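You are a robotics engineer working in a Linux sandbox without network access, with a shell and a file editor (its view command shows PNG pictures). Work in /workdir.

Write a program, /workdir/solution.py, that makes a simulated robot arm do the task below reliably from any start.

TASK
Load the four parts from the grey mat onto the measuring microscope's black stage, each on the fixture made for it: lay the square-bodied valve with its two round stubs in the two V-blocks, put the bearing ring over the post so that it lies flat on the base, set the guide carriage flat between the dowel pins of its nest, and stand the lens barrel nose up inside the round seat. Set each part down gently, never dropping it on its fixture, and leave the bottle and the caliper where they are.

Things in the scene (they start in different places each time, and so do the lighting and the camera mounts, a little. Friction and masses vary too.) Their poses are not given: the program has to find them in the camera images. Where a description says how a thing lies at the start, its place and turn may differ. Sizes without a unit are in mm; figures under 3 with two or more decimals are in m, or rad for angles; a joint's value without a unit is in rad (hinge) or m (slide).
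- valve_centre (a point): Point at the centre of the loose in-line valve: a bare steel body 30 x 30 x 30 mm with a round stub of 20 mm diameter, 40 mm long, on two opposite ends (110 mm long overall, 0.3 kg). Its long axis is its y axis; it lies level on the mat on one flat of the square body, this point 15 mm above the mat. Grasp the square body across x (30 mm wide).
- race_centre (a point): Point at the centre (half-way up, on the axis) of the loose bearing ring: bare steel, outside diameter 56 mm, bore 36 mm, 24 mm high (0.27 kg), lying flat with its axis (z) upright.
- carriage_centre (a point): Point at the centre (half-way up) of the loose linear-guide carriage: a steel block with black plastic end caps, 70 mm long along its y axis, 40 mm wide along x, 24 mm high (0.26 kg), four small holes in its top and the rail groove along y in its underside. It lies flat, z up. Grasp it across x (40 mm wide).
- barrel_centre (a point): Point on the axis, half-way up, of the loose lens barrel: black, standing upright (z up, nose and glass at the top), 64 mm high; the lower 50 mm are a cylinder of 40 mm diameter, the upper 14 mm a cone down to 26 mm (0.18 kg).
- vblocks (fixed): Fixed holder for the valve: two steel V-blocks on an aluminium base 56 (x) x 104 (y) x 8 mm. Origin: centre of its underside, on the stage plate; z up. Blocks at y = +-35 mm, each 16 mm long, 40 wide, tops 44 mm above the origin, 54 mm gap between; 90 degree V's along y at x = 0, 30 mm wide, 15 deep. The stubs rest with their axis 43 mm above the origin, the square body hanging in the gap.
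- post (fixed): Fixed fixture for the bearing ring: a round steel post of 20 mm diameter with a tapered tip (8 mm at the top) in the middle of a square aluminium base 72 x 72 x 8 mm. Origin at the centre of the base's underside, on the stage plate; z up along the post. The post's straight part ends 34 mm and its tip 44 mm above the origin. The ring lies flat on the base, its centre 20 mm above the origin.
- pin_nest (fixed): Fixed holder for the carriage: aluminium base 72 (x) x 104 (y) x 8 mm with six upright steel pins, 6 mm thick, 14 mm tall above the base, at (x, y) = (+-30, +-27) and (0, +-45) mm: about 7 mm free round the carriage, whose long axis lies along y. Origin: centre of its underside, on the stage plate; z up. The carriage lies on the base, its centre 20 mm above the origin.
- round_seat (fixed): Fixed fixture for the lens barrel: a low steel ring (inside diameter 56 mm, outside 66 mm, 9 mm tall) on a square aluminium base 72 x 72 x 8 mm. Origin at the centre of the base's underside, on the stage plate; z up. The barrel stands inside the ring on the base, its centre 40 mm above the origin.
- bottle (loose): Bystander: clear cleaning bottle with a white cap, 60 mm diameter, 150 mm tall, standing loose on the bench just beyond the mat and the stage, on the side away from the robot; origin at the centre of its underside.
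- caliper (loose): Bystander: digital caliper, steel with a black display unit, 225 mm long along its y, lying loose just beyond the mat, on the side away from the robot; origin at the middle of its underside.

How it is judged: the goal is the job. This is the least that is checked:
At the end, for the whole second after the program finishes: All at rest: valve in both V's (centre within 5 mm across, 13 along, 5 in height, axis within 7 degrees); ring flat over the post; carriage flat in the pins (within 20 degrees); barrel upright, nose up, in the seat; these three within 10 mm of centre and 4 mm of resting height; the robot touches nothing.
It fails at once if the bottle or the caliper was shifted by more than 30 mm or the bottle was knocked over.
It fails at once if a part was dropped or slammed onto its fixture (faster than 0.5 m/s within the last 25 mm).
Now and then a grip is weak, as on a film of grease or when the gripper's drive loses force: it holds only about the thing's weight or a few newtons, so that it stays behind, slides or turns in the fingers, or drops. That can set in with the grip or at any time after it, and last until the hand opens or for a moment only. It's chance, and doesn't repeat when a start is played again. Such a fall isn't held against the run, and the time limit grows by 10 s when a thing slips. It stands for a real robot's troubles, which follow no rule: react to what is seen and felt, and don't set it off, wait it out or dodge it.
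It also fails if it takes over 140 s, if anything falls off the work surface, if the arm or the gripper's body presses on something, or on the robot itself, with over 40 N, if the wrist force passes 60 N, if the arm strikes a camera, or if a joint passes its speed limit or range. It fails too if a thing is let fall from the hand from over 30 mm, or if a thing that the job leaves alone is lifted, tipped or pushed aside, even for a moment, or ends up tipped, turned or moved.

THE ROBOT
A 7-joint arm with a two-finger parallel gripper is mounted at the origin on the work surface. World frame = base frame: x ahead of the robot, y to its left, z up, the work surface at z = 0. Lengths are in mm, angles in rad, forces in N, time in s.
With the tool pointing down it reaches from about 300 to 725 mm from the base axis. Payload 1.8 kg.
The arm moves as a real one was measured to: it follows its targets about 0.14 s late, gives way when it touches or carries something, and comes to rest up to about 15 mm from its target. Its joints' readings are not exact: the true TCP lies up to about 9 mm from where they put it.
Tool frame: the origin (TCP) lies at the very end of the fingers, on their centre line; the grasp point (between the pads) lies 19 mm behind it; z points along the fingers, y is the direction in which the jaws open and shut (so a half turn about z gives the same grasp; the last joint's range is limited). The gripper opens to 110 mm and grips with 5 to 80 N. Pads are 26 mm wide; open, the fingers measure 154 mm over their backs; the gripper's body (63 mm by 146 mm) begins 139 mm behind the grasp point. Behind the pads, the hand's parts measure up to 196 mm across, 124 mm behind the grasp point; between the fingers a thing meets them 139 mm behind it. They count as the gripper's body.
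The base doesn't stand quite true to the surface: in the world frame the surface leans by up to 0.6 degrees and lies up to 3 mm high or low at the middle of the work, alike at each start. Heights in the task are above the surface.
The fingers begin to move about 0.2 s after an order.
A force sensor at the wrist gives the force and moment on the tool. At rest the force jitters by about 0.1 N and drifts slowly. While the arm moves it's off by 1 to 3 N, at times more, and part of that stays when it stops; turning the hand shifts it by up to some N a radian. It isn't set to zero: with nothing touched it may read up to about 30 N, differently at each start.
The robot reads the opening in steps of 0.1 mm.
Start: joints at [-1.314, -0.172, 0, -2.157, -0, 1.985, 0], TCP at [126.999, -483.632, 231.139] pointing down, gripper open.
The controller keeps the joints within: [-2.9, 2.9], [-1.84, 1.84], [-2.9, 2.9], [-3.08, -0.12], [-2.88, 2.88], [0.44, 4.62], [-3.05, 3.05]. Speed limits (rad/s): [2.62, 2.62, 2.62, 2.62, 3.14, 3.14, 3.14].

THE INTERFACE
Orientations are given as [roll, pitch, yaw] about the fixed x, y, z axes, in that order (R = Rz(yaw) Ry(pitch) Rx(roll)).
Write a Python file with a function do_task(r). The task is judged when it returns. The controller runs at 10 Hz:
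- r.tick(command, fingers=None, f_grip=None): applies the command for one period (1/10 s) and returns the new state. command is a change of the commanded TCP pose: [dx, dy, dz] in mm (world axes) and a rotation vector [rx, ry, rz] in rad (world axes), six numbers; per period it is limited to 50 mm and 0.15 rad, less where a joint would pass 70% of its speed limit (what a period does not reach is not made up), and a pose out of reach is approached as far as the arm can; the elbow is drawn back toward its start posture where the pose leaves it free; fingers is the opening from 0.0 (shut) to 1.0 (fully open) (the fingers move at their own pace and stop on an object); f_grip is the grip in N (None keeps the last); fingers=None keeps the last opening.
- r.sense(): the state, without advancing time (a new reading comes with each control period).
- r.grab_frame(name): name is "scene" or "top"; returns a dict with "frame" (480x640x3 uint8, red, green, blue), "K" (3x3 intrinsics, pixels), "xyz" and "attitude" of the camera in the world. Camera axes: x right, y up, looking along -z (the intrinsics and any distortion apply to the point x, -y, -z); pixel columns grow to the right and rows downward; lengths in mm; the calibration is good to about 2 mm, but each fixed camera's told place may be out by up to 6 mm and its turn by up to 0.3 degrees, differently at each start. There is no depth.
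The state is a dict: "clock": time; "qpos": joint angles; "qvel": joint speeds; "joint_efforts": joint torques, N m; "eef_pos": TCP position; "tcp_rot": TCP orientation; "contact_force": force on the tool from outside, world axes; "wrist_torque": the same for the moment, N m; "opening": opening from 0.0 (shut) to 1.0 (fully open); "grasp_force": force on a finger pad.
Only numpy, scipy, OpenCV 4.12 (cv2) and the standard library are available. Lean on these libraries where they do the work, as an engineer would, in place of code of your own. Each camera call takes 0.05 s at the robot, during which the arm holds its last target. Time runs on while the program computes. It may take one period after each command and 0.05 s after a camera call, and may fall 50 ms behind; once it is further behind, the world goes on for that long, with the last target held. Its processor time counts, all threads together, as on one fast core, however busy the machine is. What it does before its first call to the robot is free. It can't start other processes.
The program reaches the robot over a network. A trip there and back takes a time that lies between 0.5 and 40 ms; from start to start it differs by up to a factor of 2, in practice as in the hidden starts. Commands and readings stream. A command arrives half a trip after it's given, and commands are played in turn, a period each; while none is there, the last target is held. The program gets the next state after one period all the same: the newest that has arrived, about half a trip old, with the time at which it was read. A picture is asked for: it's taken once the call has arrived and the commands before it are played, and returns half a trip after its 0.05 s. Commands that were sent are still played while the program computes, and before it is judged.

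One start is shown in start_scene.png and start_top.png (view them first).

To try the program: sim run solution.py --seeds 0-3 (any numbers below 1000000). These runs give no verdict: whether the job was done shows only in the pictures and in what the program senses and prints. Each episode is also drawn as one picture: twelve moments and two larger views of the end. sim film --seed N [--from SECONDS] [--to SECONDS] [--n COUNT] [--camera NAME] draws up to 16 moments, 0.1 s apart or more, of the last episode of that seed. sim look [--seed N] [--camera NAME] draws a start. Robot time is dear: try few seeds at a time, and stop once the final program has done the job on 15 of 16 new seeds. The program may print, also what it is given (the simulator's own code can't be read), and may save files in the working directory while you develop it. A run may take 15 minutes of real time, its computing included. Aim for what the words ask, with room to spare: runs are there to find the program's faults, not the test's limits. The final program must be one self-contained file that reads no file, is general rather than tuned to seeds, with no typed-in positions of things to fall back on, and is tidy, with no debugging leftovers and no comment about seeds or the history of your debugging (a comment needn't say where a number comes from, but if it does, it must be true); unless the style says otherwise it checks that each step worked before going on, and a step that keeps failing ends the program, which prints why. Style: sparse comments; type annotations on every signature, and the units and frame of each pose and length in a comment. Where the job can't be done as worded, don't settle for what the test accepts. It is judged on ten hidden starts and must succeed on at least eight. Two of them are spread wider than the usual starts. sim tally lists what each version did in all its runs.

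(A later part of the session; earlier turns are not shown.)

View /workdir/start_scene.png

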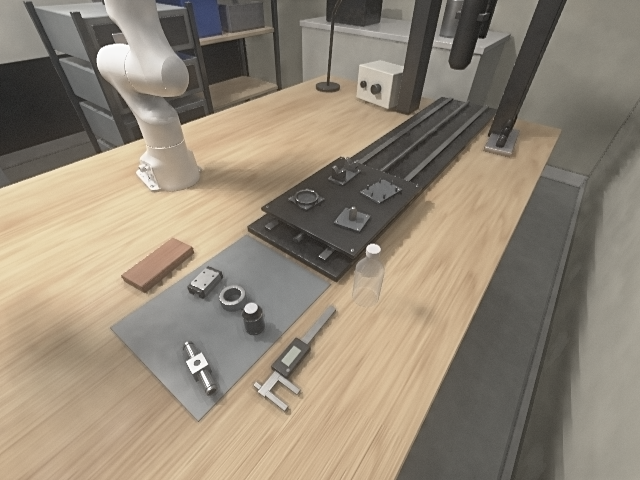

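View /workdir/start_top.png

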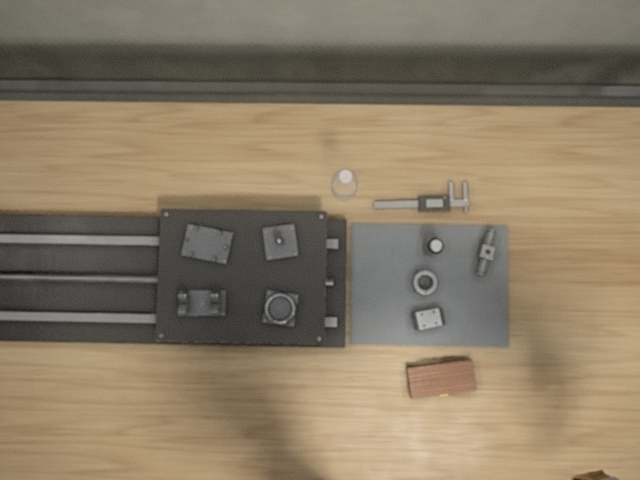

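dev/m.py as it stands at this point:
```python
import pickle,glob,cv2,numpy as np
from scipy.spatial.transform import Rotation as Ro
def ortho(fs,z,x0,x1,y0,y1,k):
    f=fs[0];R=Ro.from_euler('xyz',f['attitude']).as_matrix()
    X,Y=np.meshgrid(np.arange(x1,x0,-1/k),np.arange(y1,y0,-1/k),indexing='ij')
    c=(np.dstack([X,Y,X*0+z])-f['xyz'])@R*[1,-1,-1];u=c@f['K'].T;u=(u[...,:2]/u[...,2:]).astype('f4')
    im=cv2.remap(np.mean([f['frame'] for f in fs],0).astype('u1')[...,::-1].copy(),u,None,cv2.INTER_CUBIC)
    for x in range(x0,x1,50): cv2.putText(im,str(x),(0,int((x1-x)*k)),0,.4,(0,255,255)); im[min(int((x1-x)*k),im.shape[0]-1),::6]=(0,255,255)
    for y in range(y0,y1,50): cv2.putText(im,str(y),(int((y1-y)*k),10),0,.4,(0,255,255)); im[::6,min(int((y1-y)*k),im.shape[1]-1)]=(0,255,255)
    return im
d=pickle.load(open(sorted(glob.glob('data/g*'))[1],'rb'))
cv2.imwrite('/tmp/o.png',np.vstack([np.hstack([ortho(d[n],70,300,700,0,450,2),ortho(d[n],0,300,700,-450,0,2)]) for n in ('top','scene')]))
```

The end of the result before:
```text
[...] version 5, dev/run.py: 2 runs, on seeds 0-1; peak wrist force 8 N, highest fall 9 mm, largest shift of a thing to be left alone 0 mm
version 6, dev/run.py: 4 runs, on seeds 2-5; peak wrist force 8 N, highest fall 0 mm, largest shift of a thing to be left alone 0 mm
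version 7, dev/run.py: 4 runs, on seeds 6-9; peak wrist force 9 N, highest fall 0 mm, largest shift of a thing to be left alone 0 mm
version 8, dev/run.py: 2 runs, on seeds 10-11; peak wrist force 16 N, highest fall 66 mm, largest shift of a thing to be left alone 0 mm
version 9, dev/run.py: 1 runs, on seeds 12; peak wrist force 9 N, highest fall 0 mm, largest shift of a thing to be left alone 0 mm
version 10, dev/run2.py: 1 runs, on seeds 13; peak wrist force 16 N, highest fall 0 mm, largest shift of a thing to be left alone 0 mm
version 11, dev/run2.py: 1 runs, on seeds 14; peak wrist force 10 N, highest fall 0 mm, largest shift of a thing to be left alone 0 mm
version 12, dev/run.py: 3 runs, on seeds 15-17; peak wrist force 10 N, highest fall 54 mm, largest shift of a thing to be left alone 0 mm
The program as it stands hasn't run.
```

```bash
cd /workdir && awk 'length>110' solution.py; sim run solution.py --seeds 100-103
```

```text
seed 100: ran (82.14 s, 3.78 s of it while the program computed)
  peaks (forces smoothed over 0.04 s; joint_speed as a share of its limit): {'wrist_N': 9.01, 'joint_speed': 0.47}
  printed:
      27.4 s  barrel: seated, 0.5 mm off centre
      33.1 s  valve: it slipped out of the fingers
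      50.3 s  ring: seated, 1.3 mm off centre
      64.7 s  carriage: seated, 2.8 mm off centre
      80.6 s  valve: seated, 1.6 mm off centre
      80.6 s  all four parts are seated
seed 101: ran (68.19 s, 2.98 s of it while the program computed)
  peaks (forces smoothed over 0.04 s; joint_speed as a share of its limit): {'wrist_N': 8.83, 'joint_speed': 0.45}
  printed:
      28.1 s  ring: seated, 0.3 mm off centre
      40.9 s  barrel: seated, 1.7 mm off centre
      53.9 s  valve: seated, 3.3 mm off centre
      66.7 s  carriage: seated, 3.9 mm off centre
      66.7 s  all four parts are seated
seed 102: ran (71.23 s, 2.98 s of it while the program computed)
  peaks (forces smoothed over 0.04 s; joint_speed as a share of its limit): {'wrist_N': 8.85, 'joint_speed': 0.48}
  printed:
      28.8 s  ring: seated, 0.6 mm off centre
      41.6 s  barrel: seated, 2.5 mm off centre
      56.5 s  valve: seated, 3.3 mm off centre
      69.7 s  carriage: seated, 1.8 mm off centre
      69.7 s  all four parts are seated
seed 103: ran (66.63 s, 2.95 s of it while the program computed)
  peaks (forces smoothed over 0.04 s; joint_speed as a share of its limit): {'wrist_N': 9.86, 'joint_speed': 0.43}
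  printed:
      26.0 s  barrel: seated, 4.0 mm off centre
      38.3 s  ring: seated, 0.1 mm off centre
      51.8 s  valve: seated, 0.3 mm off centre
      65.1 s  carriage: seated, 0.7 mm off centre
      65.1 s  all four parts are seated
seed 100 drawn, picture: /workdir/pics/film_43_100.png
seed 101 drawn, picture: /workdir/pics/film_43_101.png
seed 102 drawn, picture: /workdir/pics/film_43_102.png
seed 103 drawn, picture: /workdir/pics/film_43_103.png
4 run
```

View /workdir/pics/film_43_100.png

```bash
cd /workdir && cat > dev/ends.py <<'E'
import sys,glob,cv2,numpy as np
rows=[]
for s in sys.argv[1:]:
    im=cv2.imread(sorted(glob.glob(f'pics/film_*_{s}.png'))[-1])
    a=cv2.resize(im[810:1020,130:490],None,fx=2,fy=2,interpolation=cv2.INTER_CUBIC)
    b=cv2.resize(im[800:940,810:1010],None,fx=3,fy=3,interpolation=cv2.INTER_CUBIC)
    r=np.hstack([a,b]); cv2.putText(r,s,(5,20),0,0.7,(0,255,255),2); rows.append(r)
cv2.imwrite('/tmp/o.png',np.vstack(rows))
E
python dev/ends.py 100 101 102 103
```

View /tmp/o.png

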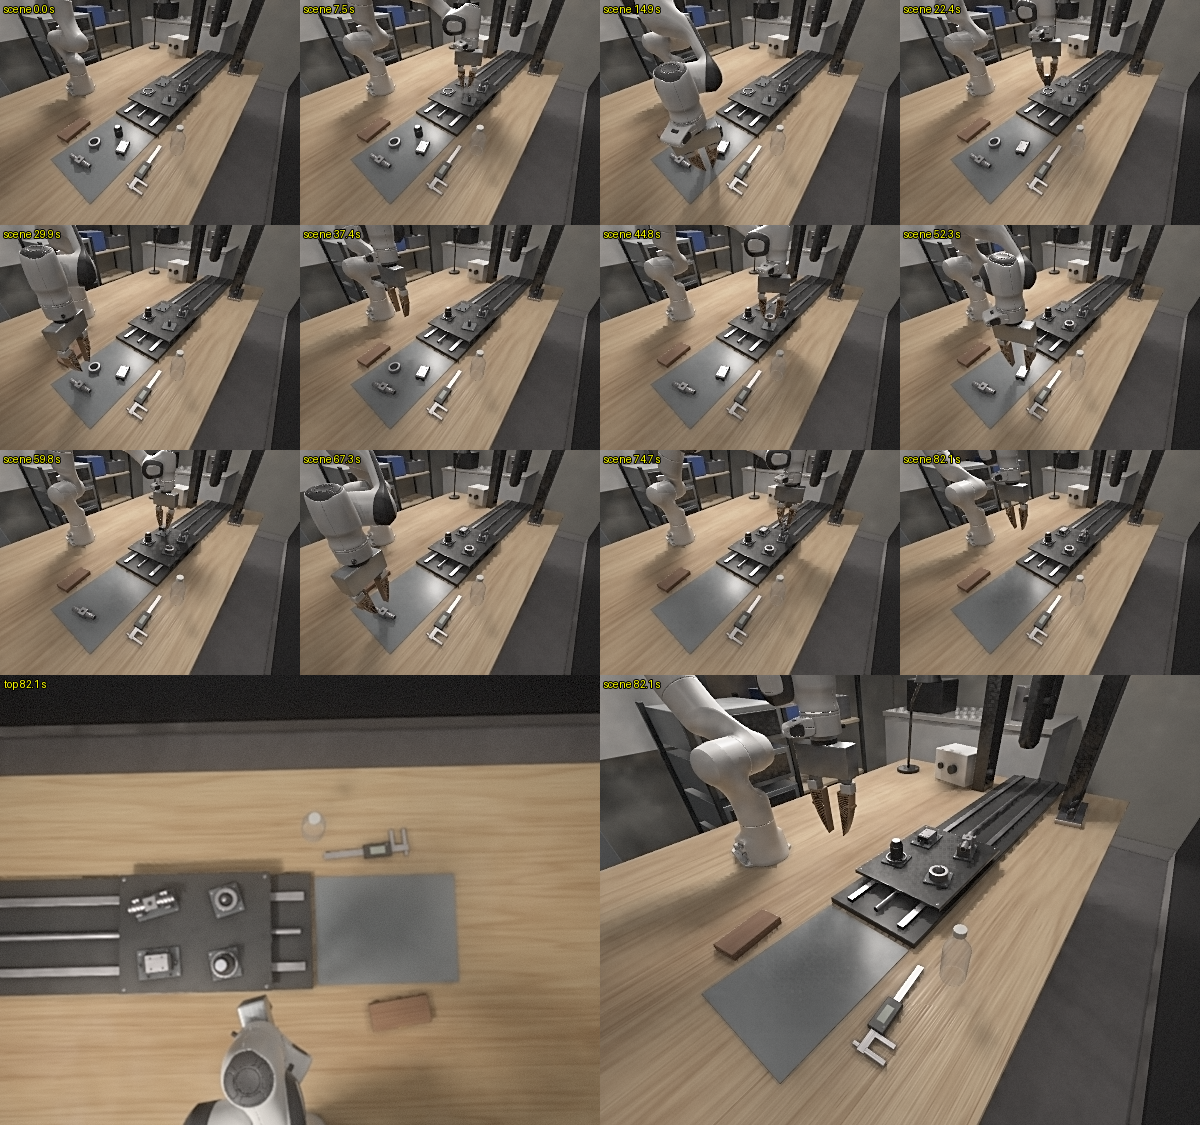

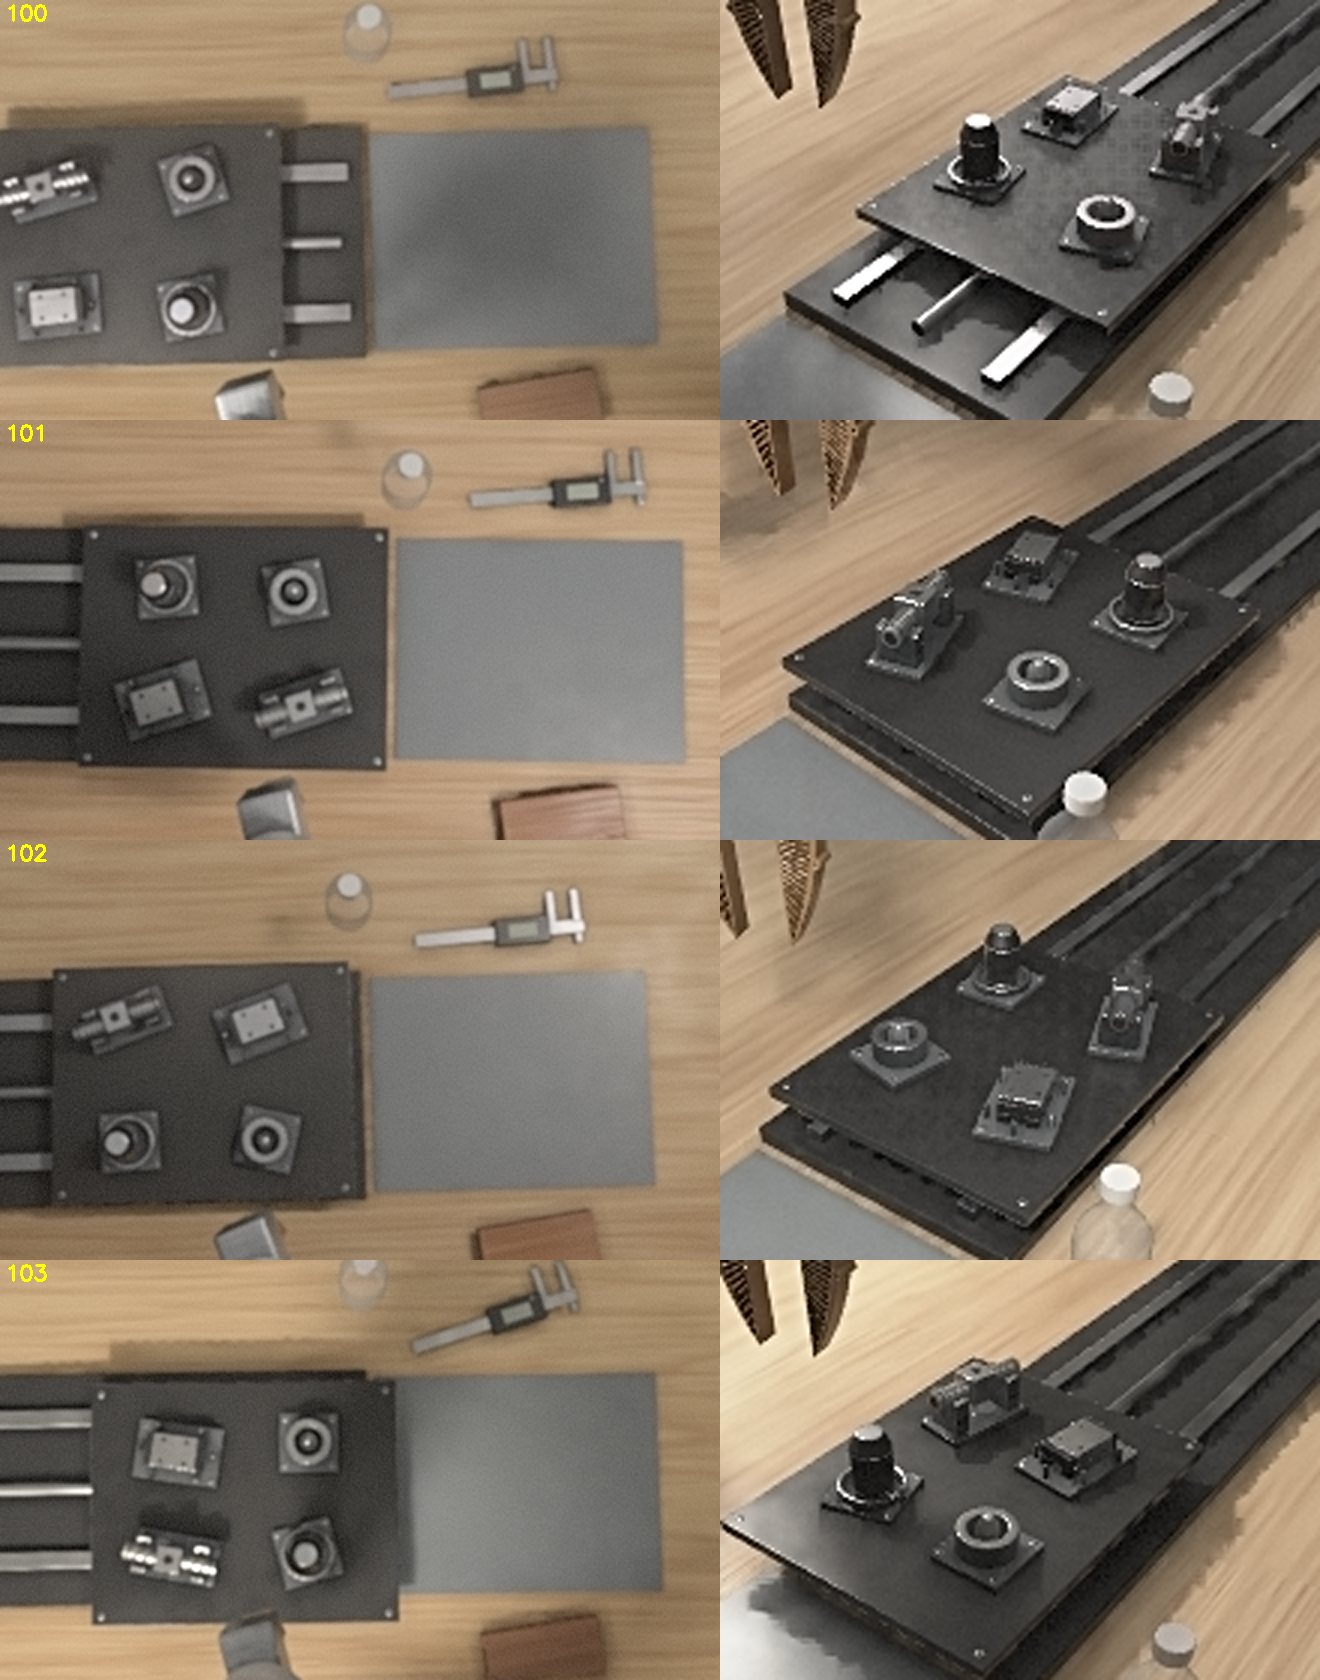

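```bash
cd /workdir && sim run solution.py --seeds 104-107 && python dev/ends.py 104 105 106 107
```

View /tmp/o.png

```text
seed 104: ran (69.67 s, 3.07 s of it while the program computed)
  peaks (forces smoothed over 0.04 s; joint_speed as a share of its limit): {'wrist_N': 8.58, 'joint_speed': 0.47}
  printed:
      26.7 s  barrel: seated, 2.1 mm off centre
      43.3 s  ring: seated, 0.7 mm off centre
      55.4 s  carriage: seated, 1.2 mm off centre
      68.2 s  valve: seated, 0.7 mm off centre
      68.2 s  all four parts are seated
seed 105: ran (77.35 s, 3.09 s of it while the program computed)
  peaks (forces smoothed over 0.04 s; joint_speed as a share of its limit): {'wrist_N': 8.42, 'joint_speed': 0.5}
  printed:
      32.3 s  ring: seated, 2.3 mm off centre
      48.4 s  barrel: seated, 1.7 mm off centre
      60.9 s  valve: seated, 2.6 mm off centre
      75.8 s  carriage: seated, 3.3 mm off centre
      75.8 s  all four parts are seated
seed 106: ran (70.04 s, 3.01 s of it while the program computed)
  peaks (forces smoothed over 0.04 s; joint_speed as a share of its limit): {'wrist_N': 8.13, 'joint_speed': 0.46}
  printed:
      28.2 s  ring: seated, 1.3 mm off centre
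      42.1 s  barrel: seated, 7.2 mm off centre
      55.1 s  carriage: seated, 1.9 mm off centre
      68.5 s  valve: seated, 0.9 mm off centre
      68.5 s  all four parts are seated
seed 107: ran (74.4 s, 2.95 s of it while the program computed)
  peaks (forces smoothed over 0.04 s; joint_speed as a share of its limit): {'wrist_N': 7.48, 'joint_speed': 0.48}
  printed:
      28.1 s  barrel: seated, 1.1 mm off centre
      45.1 s  ring: seated, 1.1 mm off centre
      60.3 s  carriage: seated, 1.5 mm off centre
      72.9 s  valve: seated, 0.4 mm off centre
      72.9 s  all four parts are seated
seed 104 drawn, picture: /workdir/pics/film_47_104.png
seed 105 drawn, picture: /workdir/pics/film_47_105.png
seed 106 drawn, picture: /workdir/pics/film_47_106.png
seed 107 drawn, picture: /workdir/pics/film_47_107.png
4 run
```

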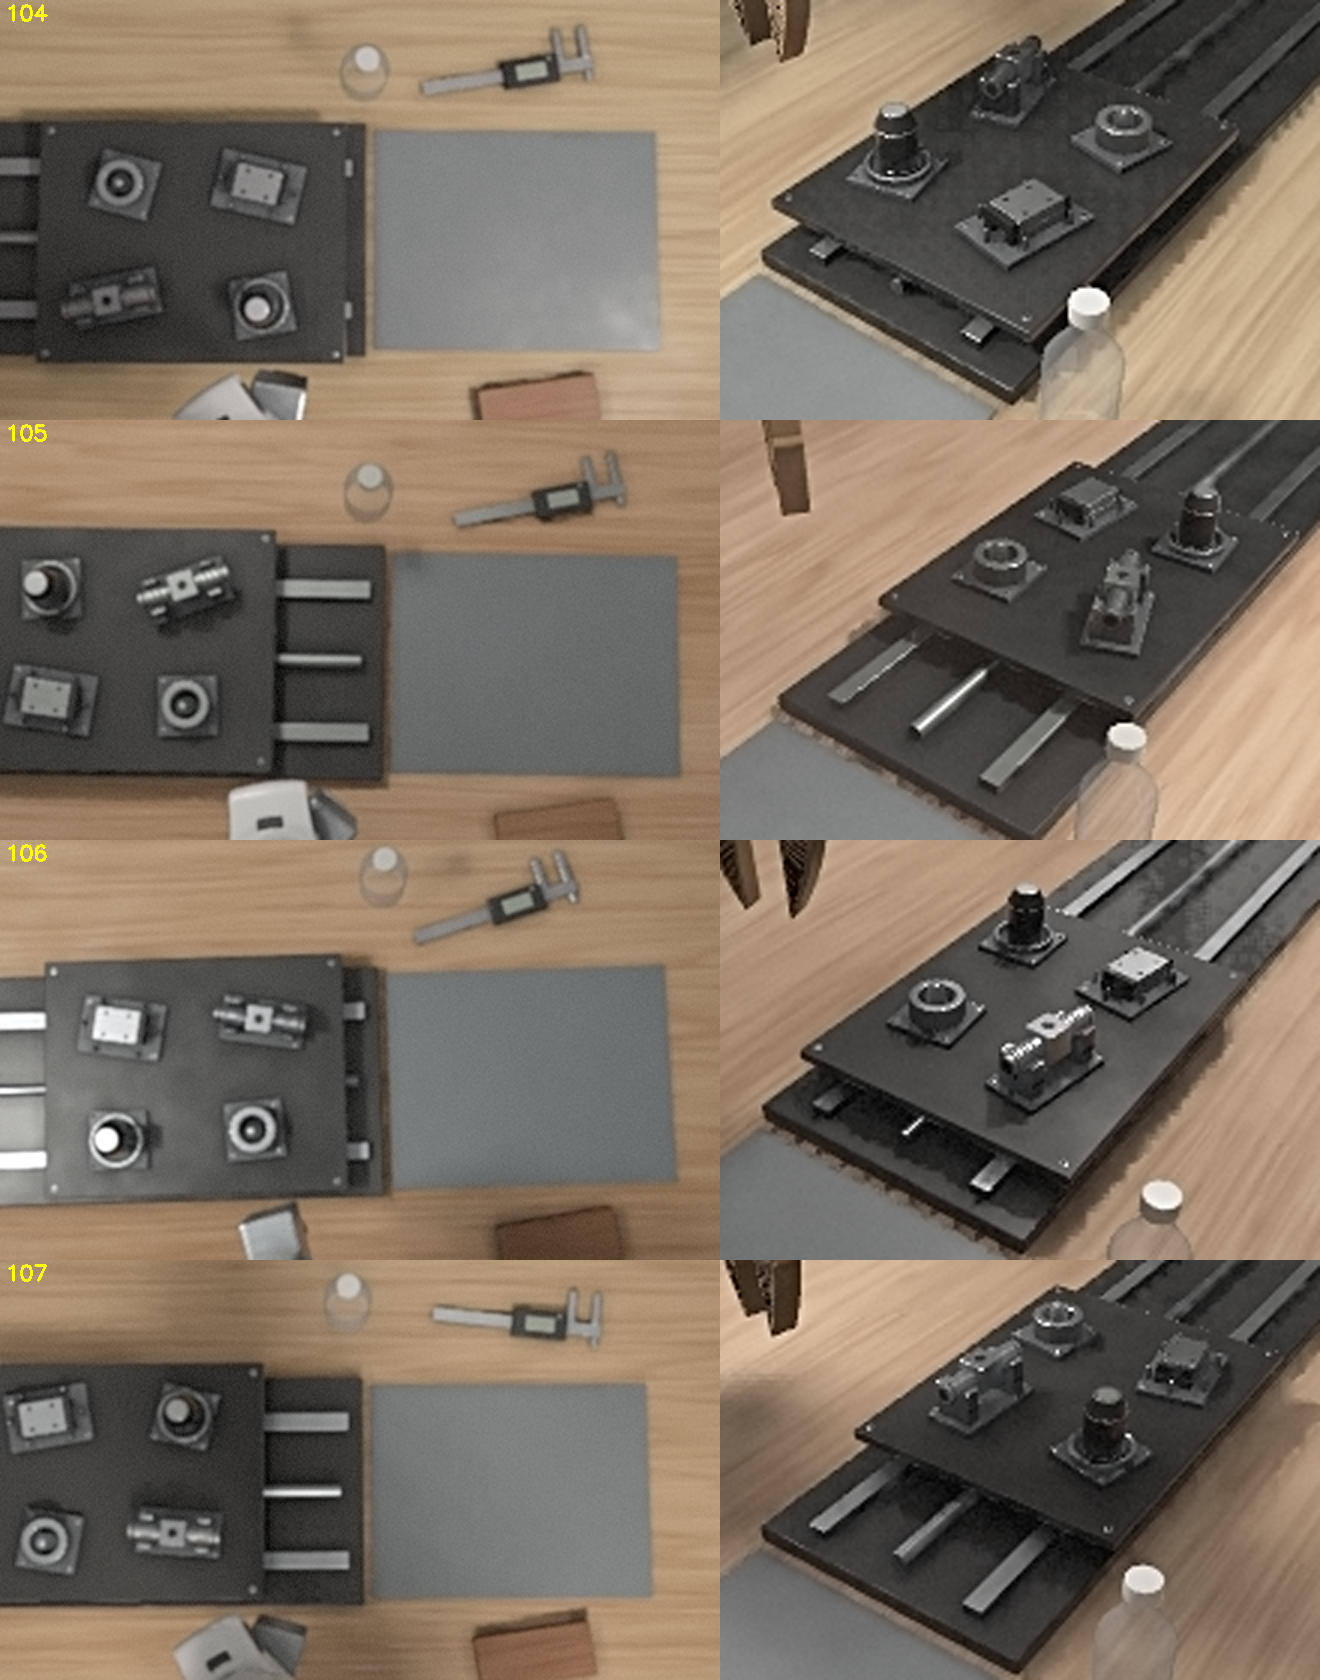

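```bash
cd /workdir && sim film --seed 106 --from 35.5 --to 42 --n 12 --camera scene
```

```text
picture: /workdir/pics/part_1_106.png
```

View /workdir/pics/part_1_106.png

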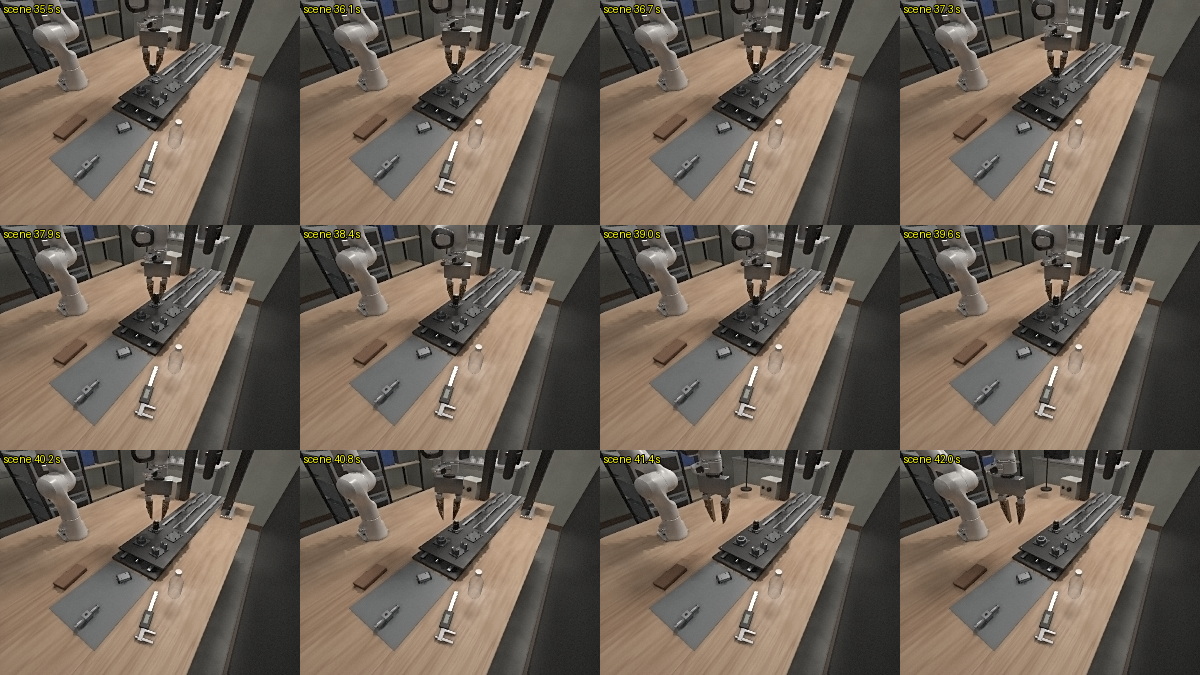

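```bash
cd /workdir && sed -i 's/im\[810:1020,130:490\]/im[810:1020,100:460]/' dev/ends.py && sim run solution.py --seeds 108-111 && python dev/ends.py 108 109 110 111
```

View /tmp/o.png

```text
seed 108: ran (67.99 s, 3.38 s of it while the program computed)
  peaks (forces smoothed over 0.04 s; joint_speed as a share of its limit): {'wrist_N': 9.72, 'joint_speed': 0.45}
  printed:
      27.5 s  barrel: seated, 2.9 mm off centre
      40.7 s  valve: seated, 0.5 mm off centre
      53.6 s  ring: seated, 0.4 mm off centre
      66.5 s  carriage: seated, 1.4 mm off centre
      66.5 s  all four parts are seated
seed 109: ran (75.63 s, 3.13 s of it while the program computed)
  peaks (forces smoothed over 0.04 s; joint_speed as a share of its limit): {'wrist_N': 5.51, 'joint_speed': 0.48}
  printed:
      30.0 s  barrel: seated, 1.5 mm off centre
      44.8 s  ring: seated, 1.0 mm off centre
      60.5 s  valve: seated, 1.6 mm off centre
      74.1 s  carriage: seated, 1.7 mm off centre
      74.1 s  all four parts are seated
seed 110: ran (75.08 s, 3.07 s of it while the program computed)
  peaks (forces smoothed over 0.04 s; joint_speed as a share of its limit): {'wrist_N': 7.26, 'joint_speed': 0.48}
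  printed:
      31.9 s  barrel: seated, 0.6 mm off centre
      46.7 s  ring: seated, 1.0 mm off centre
      60.4 s  carriage: seated, 2.2 mm off centre
      73.6 s  valve: seated, 4.6 mm off centre
      73.6 s  all four parts are seated
seed 111: ran (70.31 s, 3.19 s of it while the program computed)
  peaks (forces smoothed over 0.04 s; joint_speed as a share of its limit): {'wrist_N': 9.34, 'joint_speed': 0.5}
  printed:
      27.3 s  barrel: seated, 1.2 mm off centre
      40.5 s  ring: seated, 1.2 mm off centre
      53.5 s  valve: seated, 1.6 mm off centre
      68.8 s  carriage: seated, 3.3 mm off centre
      68.8 s  all four parts are seated
seed 108 drawn, picture: /workdir/pics/film_51_108.png
seed 109 drawn, picture: /workdir/pics/film_51_109.png
seed 110 drawn, picture: /workdir/pics/film_51_110.png
seed 111 drawn, picture: /workdir/pics/film_51_111.png
4 run
```

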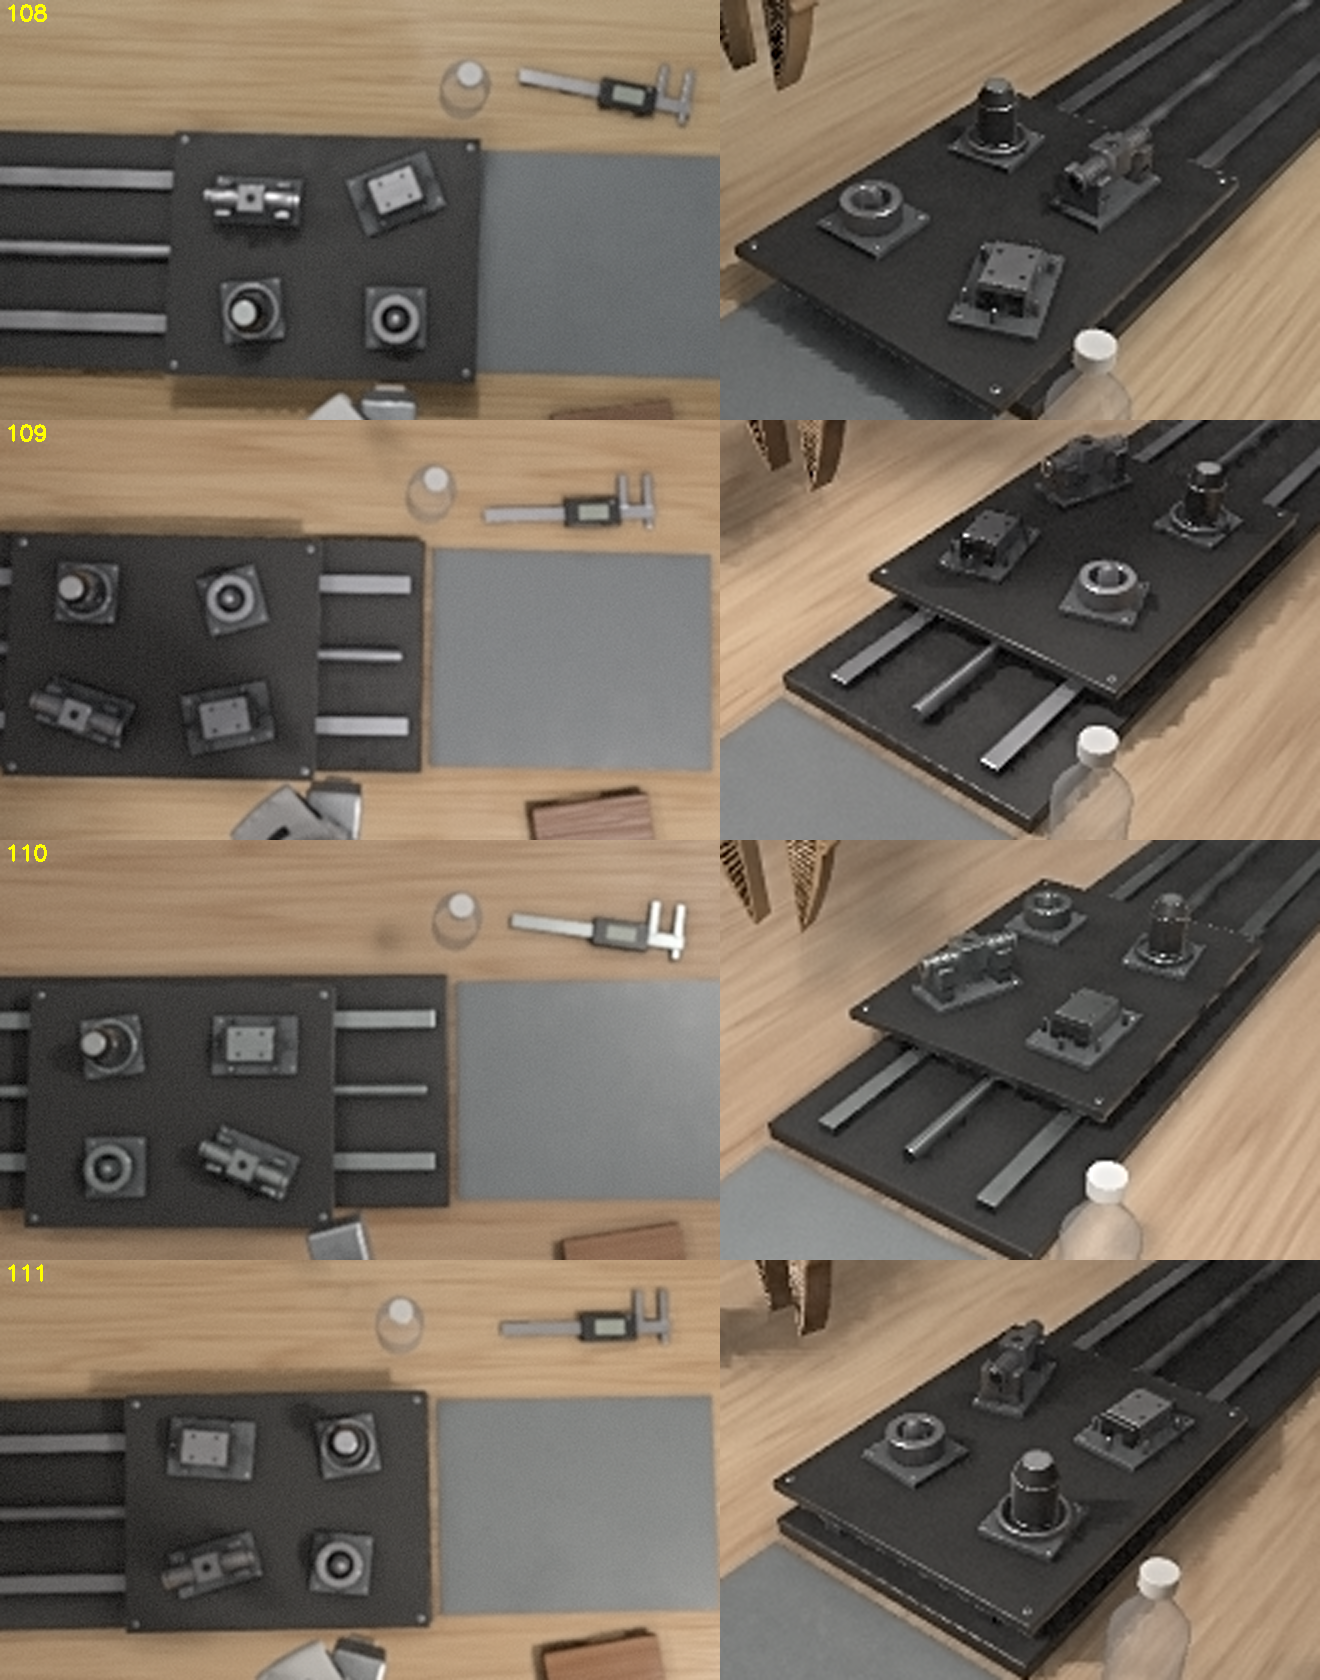

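```bash
cd /workdir && sim run solution.py --seeds 112-115 && python dev/ends.py 112 113 114 115; sim tally | tail -3
```

View /tmp/o.png

```text
seed 112: ran (69.12 s, 3.08 s of it while the program computed)
  peaks (forces smoothed over 0.04 s; joint_speed as a share of its limit): {'wrist_N': 9.88, 'joint_speed': 0.43}
  printed:
      27.4 s  ring: seated, 1.5 mm off centre
      41.0 s  valve: seated, 0.8 mm off centre
      55.7 s  barrel: seated, 5.7 mm off centre
      67.6 s  carriage: seated, 1.5 mm off centre
      67.6 s  all four parts are seated
seed 113: ran (81.0 s, 3.08 s of it while the program computed)
  peaks (forces smoothed over 0.04 s; joint_speed as a share of its limit): {'wrist_N': 9.16, 'joint_speed': 0.48}
  printed:
      28.2 s  ring: seated, 2.2 mm off centre
      41.6 s  barrel: seated, 0.7 mm off centre
      54.1 s  valve: seated, 2.3 mm off centre
      62.1 s  carriage: the grip weakened, so it is back where it was
      79.5 s  carriage: seated, 0.4 mm off centre
      79.5 s  all four parts are seated
seed 114: ran (73.9 s, 2.99 s of it while the program computed)
  peaks (forces smoothed over 0.04 s; joint_speed as a share of its limit): {'wrist_N': 8.72, 'joint_speed': 0.44}
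  printed:
      28.0 s  barrel: seated, 2.1 mm off centre
      44.0 s  ring: seated, 1.4 mm off centre
      58.0 s  valve: seated, 2.5 mm off centre
      72.4 s  carriage: seated, 2.8 mm off centre
      72.4 s  all four parts are seated
seed 115: ran (68.28 s, 3.19 s of it while the program computed)
  peaks (forces smoothed over 0.04 s; joint_speed as a share of its limit): {'wrist_N': 9.11, 'joint_speed': 0.44}
  printed:
      27.1 s  barrel: seated, 3.6 mm off centre
      41.1 s  valve: seated, 0.9 mm off centre
      53.6 s  ring: seated, 0.9 mm off centre
      66.8 s  carriage: seated, 1.6 mm off centre
      66.8 s  all four parts are seated
seed 112 drawn, picture: /workdir/pics/film_55_112.png
seed 113 drawn, picture: /workdir/pics/film_55_113.png
seed 114 drawn, picture: /workdir/pics/film_55_114.png
seed 115 drawn, picture: /workdir/pics/film_55_115.png
4 run
version 11, dev/run2.py: 1 runs, on seeds 14; peak wrist force 10 N, highest fall 0 mm, largest shift of a thing to be left alone 0 mm
version 12, dev/run.py: 3 runs, on seeds 15-17; peak wrist force 10 N, highest fall 54 mm, largest shift of a thing to be left alone 0 mm
version 13, solution.py as it stands: 16 runs, on seeds 100-115; peak wrist force 10 N, highest fall 12 mm, largest shift of a thing to be left alone 0 mm
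```

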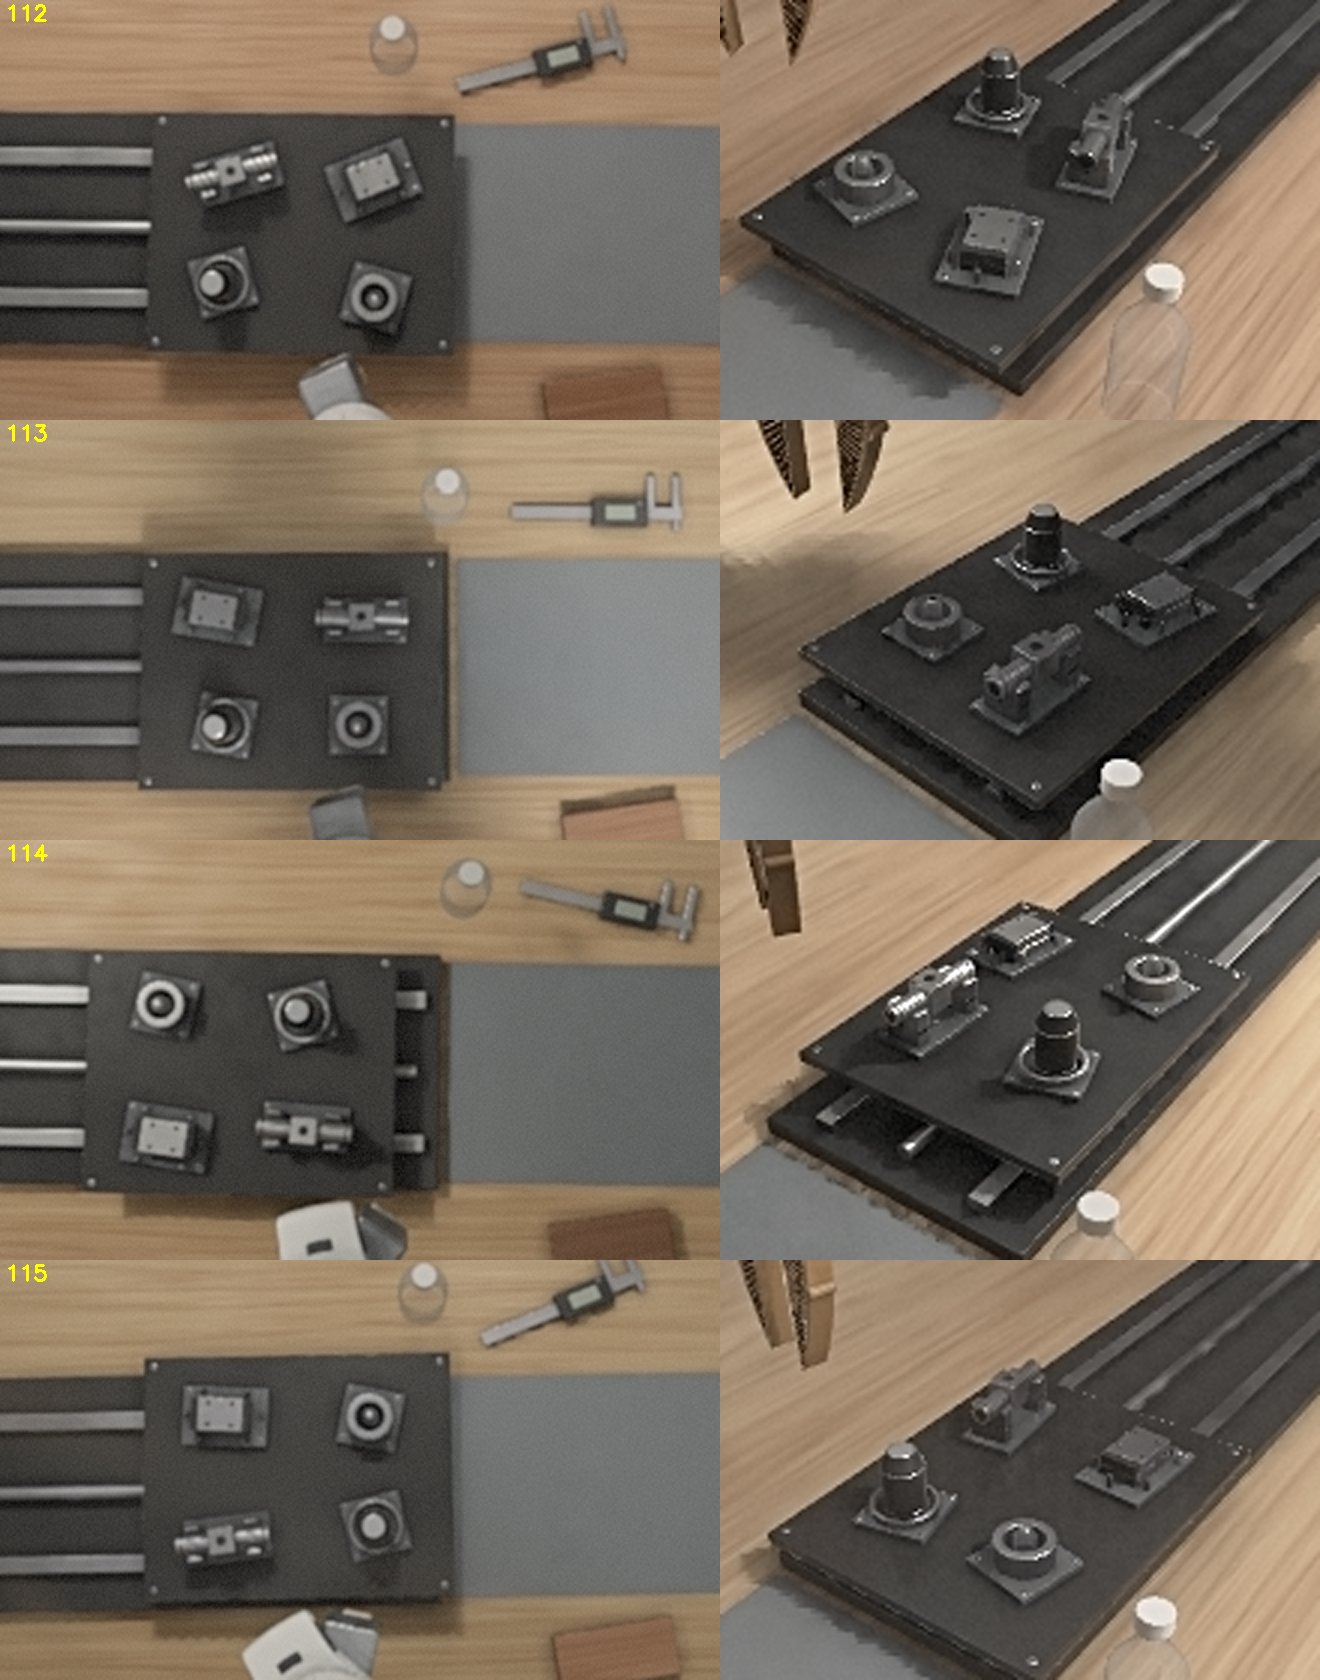

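```bash
cd /workdir && sim film --seed 100 --from 32.2 --to 33.3 --n 12 --camera scene; sim film --seed 113 --from 57.5 --to 63 --n 12 --camera scene; sim tally --help 2>&1 | head; grep -n -i -E "seed|debug|open\(|import os" solution.py
```

```text
picture: /workdir/pics/part_2_100.png
picture: /workdir/pics/part_3_113.png
usage: sim tally [-h] [program]

positional arguments:
  program

options:
  -h, --help  show this help message and exit
```

```bash
cd /workdir && python - <<'E'
import cv2,numpy as np
out=[]
for f in ('pics/part_2_100.png','pics/part_3_113.png'):
    im=cv2.imread(f)
    t=[cv2.resize(im[r*225+90:r*225+200,c*300+45:c*300+155],None,fx=2.2,fy=2.2,interpolation=cv2.INTER_CUBIC) for r in range(3) for c in range(4)]
    out+= [np.hstack(t[:6]),np.hstack(t[6:])]
cv2.imwrite('/tmp/o.png',np.vstack(out))
E
```

View /tmp/o.png

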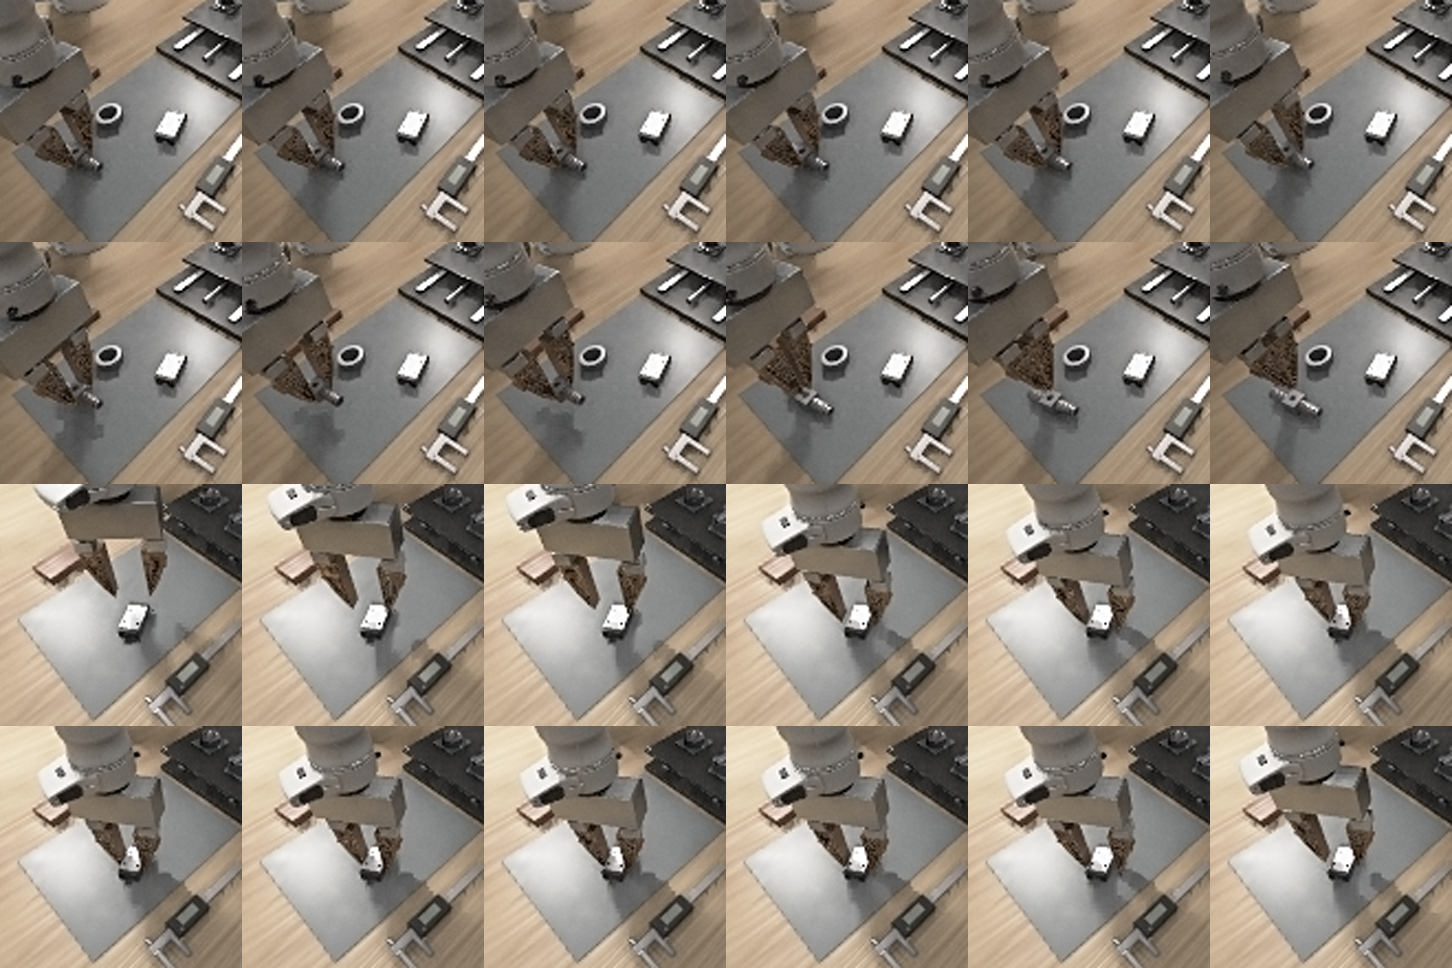

